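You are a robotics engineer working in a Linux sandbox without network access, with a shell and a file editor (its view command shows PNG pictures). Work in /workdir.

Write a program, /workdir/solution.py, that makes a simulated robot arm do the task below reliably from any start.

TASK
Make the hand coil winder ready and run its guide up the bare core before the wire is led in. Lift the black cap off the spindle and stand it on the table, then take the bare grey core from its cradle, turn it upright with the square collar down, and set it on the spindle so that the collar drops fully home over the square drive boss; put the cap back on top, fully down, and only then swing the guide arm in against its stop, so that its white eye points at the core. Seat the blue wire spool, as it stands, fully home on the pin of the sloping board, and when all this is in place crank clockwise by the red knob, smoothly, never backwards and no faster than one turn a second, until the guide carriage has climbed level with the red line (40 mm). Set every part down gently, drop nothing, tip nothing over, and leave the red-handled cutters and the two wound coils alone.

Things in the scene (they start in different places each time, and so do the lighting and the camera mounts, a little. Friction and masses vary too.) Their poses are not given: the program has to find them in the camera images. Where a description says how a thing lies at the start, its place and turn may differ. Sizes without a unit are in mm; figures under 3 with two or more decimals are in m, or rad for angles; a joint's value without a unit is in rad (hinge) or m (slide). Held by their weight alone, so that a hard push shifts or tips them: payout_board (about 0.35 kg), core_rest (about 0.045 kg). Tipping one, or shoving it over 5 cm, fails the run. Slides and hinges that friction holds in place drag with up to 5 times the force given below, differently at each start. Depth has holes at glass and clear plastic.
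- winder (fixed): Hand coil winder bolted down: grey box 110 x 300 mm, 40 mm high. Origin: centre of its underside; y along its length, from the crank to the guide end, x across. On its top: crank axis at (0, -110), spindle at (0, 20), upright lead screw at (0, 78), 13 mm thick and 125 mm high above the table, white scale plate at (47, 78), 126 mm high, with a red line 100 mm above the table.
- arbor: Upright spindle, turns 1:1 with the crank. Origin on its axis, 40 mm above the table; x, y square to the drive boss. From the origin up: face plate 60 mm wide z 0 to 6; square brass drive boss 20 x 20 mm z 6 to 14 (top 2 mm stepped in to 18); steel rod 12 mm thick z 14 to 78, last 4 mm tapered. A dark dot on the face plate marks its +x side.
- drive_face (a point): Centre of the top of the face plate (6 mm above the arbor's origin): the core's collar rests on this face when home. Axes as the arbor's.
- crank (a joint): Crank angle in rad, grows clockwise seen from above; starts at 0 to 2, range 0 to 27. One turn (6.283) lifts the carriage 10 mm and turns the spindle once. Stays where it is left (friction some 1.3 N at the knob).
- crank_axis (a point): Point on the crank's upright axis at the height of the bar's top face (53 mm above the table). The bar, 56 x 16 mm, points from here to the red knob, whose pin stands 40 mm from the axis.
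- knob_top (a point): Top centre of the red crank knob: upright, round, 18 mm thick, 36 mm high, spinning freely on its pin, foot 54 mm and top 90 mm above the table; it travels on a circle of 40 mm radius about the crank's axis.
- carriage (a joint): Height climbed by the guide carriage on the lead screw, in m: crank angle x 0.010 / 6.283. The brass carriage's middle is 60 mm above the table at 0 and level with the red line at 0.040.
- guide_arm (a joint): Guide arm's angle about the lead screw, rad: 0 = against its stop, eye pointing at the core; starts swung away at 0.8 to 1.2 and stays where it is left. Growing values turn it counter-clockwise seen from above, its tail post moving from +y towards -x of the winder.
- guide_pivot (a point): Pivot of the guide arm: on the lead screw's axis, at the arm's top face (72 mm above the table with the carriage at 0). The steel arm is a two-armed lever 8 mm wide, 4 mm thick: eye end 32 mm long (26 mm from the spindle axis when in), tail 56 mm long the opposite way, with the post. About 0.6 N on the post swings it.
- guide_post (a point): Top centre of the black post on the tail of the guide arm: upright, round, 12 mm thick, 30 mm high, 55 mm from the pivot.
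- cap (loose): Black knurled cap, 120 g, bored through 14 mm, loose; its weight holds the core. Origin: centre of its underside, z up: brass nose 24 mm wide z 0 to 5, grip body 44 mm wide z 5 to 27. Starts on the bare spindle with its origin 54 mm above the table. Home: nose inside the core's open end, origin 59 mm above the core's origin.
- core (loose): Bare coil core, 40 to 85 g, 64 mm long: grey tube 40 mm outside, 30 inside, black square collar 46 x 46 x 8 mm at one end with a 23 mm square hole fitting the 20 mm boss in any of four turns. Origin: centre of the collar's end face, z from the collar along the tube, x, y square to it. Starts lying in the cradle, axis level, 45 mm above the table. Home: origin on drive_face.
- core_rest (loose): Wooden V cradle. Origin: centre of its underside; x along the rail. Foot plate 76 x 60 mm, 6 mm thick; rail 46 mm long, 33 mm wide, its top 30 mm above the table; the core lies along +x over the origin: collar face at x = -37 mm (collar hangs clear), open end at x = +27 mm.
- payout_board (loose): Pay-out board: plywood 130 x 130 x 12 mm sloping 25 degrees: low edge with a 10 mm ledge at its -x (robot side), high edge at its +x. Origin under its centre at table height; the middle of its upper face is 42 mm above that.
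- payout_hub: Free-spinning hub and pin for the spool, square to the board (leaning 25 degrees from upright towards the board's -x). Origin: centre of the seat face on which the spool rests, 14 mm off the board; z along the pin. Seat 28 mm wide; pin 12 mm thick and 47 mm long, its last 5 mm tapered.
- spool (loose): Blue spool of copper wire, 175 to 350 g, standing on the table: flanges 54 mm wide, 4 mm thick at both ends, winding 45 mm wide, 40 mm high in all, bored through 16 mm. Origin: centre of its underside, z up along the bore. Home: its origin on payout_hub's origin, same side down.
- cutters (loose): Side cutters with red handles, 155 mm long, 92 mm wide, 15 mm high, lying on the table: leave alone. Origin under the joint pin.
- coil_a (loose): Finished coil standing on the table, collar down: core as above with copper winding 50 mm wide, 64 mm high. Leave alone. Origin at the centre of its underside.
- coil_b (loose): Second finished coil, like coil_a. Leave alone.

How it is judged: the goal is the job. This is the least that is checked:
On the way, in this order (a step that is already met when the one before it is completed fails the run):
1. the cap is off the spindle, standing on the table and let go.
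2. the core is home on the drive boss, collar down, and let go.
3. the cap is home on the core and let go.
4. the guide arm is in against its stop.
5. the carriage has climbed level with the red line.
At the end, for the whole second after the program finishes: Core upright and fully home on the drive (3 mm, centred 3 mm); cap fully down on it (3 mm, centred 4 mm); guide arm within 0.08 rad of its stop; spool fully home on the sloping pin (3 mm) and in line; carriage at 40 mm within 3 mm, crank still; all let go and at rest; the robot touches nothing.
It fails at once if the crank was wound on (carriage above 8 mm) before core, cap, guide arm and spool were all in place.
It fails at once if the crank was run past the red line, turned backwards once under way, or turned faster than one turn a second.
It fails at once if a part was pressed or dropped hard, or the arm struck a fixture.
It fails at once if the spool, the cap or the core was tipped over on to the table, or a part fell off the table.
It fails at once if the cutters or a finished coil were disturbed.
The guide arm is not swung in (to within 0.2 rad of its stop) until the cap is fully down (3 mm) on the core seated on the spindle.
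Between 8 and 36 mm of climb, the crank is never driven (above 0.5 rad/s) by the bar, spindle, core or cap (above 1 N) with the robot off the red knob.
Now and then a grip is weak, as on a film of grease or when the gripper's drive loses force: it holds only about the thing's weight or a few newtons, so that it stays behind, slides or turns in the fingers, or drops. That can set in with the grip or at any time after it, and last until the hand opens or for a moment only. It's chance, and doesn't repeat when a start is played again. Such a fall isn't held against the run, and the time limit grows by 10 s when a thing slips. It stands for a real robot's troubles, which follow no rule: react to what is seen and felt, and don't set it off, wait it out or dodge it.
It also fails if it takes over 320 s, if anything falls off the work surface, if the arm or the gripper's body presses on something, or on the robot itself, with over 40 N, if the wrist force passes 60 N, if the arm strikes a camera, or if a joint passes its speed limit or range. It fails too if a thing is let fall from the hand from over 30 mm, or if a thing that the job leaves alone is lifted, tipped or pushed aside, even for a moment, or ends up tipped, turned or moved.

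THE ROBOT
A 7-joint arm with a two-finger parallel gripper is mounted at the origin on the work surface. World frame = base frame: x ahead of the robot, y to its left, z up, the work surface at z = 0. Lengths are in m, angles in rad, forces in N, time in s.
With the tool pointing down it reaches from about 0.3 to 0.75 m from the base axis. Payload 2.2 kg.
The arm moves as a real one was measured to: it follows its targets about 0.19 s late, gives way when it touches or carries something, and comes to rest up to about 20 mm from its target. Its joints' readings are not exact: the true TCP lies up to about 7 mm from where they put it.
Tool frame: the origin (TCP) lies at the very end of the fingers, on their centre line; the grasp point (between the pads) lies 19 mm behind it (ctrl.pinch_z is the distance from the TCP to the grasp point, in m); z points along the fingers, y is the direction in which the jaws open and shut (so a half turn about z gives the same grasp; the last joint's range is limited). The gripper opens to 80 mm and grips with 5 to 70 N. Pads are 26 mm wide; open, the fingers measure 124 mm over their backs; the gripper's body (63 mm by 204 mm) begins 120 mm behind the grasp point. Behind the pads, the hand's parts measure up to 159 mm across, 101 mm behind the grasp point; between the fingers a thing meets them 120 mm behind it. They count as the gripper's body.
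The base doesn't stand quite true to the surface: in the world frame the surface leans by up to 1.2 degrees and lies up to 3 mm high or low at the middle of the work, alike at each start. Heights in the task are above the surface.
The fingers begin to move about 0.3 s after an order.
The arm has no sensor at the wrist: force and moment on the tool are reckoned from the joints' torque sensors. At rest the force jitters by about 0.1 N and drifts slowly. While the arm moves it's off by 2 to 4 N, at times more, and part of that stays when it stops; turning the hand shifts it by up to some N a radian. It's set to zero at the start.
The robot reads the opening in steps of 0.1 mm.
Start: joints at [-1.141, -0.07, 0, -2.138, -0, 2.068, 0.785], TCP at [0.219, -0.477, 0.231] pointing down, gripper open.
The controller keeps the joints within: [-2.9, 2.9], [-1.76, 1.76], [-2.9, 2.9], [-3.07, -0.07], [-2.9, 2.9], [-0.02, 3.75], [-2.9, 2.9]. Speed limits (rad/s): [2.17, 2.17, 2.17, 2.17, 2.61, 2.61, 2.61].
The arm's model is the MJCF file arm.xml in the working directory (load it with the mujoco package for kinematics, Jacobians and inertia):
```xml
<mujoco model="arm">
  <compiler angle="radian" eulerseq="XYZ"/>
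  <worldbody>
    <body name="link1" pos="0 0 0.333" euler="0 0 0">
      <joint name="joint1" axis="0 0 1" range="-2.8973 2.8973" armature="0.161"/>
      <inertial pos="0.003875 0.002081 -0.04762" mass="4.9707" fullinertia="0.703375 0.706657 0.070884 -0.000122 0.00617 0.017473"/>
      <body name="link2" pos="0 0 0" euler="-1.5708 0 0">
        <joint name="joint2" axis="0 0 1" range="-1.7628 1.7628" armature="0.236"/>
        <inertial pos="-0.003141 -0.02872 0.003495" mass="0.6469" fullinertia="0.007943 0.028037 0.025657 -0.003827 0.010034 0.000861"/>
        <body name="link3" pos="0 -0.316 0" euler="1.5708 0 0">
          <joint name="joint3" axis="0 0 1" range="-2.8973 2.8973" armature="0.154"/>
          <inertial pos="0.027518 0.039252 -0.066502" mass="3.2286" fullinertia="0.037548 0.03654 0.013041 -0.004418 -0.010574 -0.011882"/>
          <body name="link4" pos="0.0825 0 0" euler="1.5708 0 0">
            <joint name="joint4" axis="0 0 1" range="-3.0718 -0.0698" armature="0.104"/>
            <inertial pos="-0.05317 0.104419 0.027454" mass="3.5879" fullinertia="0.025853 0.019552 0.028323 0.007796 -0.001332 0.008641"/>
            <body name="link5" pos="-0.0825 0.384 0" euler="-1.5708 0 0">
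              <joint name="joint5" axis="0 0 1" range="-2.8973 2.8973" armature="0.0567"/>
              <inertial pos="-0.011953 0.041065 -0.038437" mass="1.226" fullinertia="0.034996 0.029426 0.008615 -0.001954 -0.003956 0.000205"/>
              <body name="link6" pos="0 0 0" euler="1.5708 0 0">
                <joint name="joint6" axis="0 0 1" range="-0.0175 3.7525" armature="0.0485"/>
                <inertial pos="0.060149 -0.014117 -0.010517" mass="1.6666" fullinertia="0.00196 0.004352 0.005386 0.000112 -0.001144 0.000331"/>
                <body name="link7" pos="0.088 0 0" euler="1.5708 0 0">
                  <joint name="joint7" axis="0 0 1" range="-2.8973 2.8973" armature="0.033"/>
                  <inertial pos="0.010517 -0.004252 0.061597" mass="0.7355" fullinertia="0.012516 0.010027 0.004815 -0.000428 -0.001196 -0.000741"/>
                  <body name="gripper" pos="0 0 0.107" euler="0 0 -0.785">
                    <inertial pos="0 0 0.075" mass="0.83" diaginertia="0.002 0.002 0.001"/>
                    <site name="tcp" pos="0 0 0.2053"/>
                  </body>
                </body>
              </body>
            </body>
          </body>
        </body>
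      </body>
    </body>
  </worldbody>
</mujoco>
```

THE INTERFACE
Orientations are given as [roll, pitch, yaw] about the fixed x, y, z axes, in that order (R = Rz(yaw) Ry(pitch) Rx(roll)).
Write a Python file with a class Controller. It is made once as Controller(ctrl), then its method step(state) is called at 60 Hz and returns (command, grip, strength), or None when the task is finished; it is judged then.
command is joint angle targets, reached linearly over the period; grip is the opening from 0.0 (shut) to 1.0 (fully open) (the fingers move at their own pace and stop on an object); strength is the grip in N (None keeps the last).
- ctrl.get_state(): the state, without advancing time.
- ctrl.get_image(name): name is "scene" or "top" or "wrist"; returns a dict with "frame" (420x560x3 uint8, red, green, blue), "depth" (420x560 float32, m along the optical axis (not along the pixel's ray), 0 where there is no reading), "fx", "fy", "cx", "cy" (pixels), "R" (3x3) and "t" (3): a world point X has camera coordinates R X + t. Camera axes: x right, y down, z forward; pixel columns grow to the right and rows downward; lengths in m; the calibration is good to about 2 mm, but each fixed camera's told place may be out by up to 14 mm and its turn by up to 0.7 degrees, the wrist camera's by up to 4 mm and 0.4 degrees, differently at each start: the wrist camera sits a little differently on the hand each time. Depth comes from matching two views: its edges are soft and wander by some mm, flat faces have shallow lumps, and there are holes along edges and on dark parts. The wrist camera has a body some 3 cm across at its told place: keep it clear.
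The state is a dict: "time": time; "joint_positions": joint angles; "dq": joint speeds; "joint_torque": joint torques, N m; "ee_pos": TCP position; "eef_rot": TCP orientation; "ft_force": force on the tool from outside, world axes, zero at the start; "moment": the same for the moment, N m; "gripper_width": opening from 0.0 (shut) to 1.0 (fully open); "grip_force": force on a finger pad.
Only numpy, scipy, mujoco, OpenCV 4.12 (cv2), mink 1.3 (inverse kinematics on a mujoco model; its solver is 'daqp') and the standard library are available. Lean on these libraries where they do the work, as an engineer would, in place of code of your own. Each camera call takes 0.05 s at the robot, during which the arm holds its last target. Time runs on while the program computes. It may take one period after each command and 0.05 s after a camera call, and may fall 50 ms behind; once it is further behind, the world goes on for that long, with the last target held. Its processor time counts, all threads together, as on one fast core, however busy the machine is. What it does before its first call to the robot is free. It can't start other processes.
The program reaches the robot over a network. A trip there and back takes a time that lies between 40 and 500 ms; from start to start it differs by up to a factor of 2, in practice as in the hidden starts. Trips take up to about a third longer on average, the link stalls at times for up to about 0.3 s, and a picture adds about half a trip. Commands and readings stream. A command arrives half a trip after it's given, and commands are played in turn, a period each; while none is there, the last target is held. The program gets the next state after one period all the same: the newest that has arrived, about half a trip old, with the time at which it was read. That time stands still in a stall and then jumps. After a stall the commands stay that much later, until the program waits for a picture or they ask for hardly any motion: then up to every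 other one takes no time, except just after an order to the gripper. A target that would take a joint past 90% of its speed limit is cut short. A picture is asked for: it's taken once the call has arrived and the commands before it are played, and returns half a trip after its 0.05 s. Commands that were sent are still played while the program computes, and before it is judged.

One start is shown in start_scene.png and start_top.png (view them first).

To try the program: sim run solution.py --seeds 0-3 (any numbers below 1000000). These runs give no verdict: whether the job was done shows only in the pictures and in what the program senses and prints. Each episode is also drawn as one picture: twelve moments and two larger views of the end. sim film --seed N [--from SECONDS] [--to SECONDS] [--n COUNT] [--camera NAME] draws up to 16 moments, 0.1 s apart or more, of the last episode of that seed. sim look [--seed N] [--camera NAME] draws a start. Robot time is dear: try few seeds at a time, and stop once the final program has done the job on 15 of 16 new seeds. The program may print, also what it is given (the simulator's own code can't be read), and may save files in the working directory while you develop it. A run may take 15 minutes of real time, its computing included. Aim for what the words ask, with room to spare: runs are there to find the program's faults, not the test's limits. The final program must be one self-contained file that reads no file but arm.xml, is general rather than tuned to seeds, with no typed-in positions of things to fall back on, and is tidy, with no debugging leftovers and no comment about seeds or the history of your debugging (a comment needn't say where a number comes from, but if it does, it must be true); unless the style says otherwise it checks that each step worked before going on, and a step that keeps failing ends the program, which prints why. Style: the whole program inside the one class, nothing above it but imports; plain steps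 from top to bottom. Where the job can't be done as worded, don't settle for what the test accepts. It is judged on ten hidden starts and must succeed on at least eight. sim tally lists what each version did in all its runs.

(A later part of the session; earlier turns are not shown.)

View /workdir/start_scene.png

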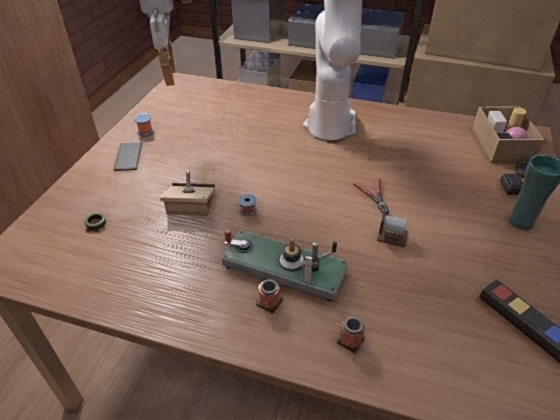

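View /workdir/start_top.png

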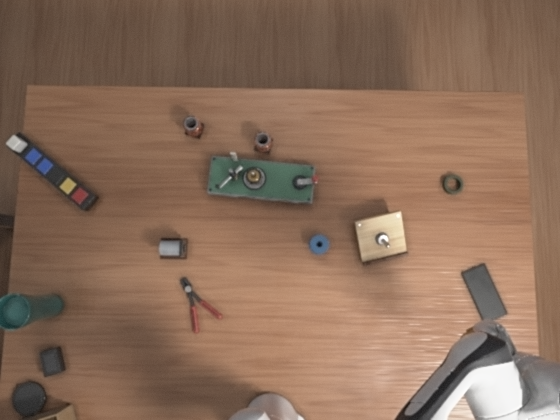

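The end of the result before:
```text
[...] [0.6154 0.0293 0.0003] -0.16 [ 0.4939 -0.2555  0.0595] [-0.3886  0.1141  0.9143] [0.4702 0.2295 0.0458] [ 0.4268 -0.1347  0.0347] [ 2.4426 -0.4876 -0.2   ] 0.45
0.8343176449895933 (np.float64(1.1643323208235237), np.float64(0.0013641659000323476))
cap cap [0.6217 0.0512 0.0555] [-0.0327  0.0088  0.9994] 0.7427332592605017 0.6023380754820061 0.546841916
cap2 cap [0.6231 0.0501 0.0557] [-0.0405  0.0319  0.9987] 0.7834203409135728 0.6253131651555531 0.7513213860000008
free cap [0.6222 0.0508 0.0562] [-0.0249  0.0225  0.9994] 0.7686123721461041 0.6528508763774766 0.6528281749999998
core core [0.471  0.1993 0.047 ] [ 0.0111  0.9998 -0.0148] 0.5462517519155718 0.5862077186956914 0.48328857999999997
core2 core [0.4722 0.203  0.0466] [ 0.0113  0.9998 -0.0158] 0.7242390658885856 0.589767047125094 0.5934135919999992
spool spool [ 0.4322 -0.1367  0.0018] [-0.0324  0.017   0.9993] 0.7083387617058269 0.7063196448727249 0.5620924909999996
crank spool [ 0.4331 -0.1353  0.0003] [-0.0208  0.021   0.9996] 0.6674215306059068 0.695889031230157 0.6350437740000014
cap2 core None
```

View /workdir/dev/m.png

View /workdir/dev/m2.png

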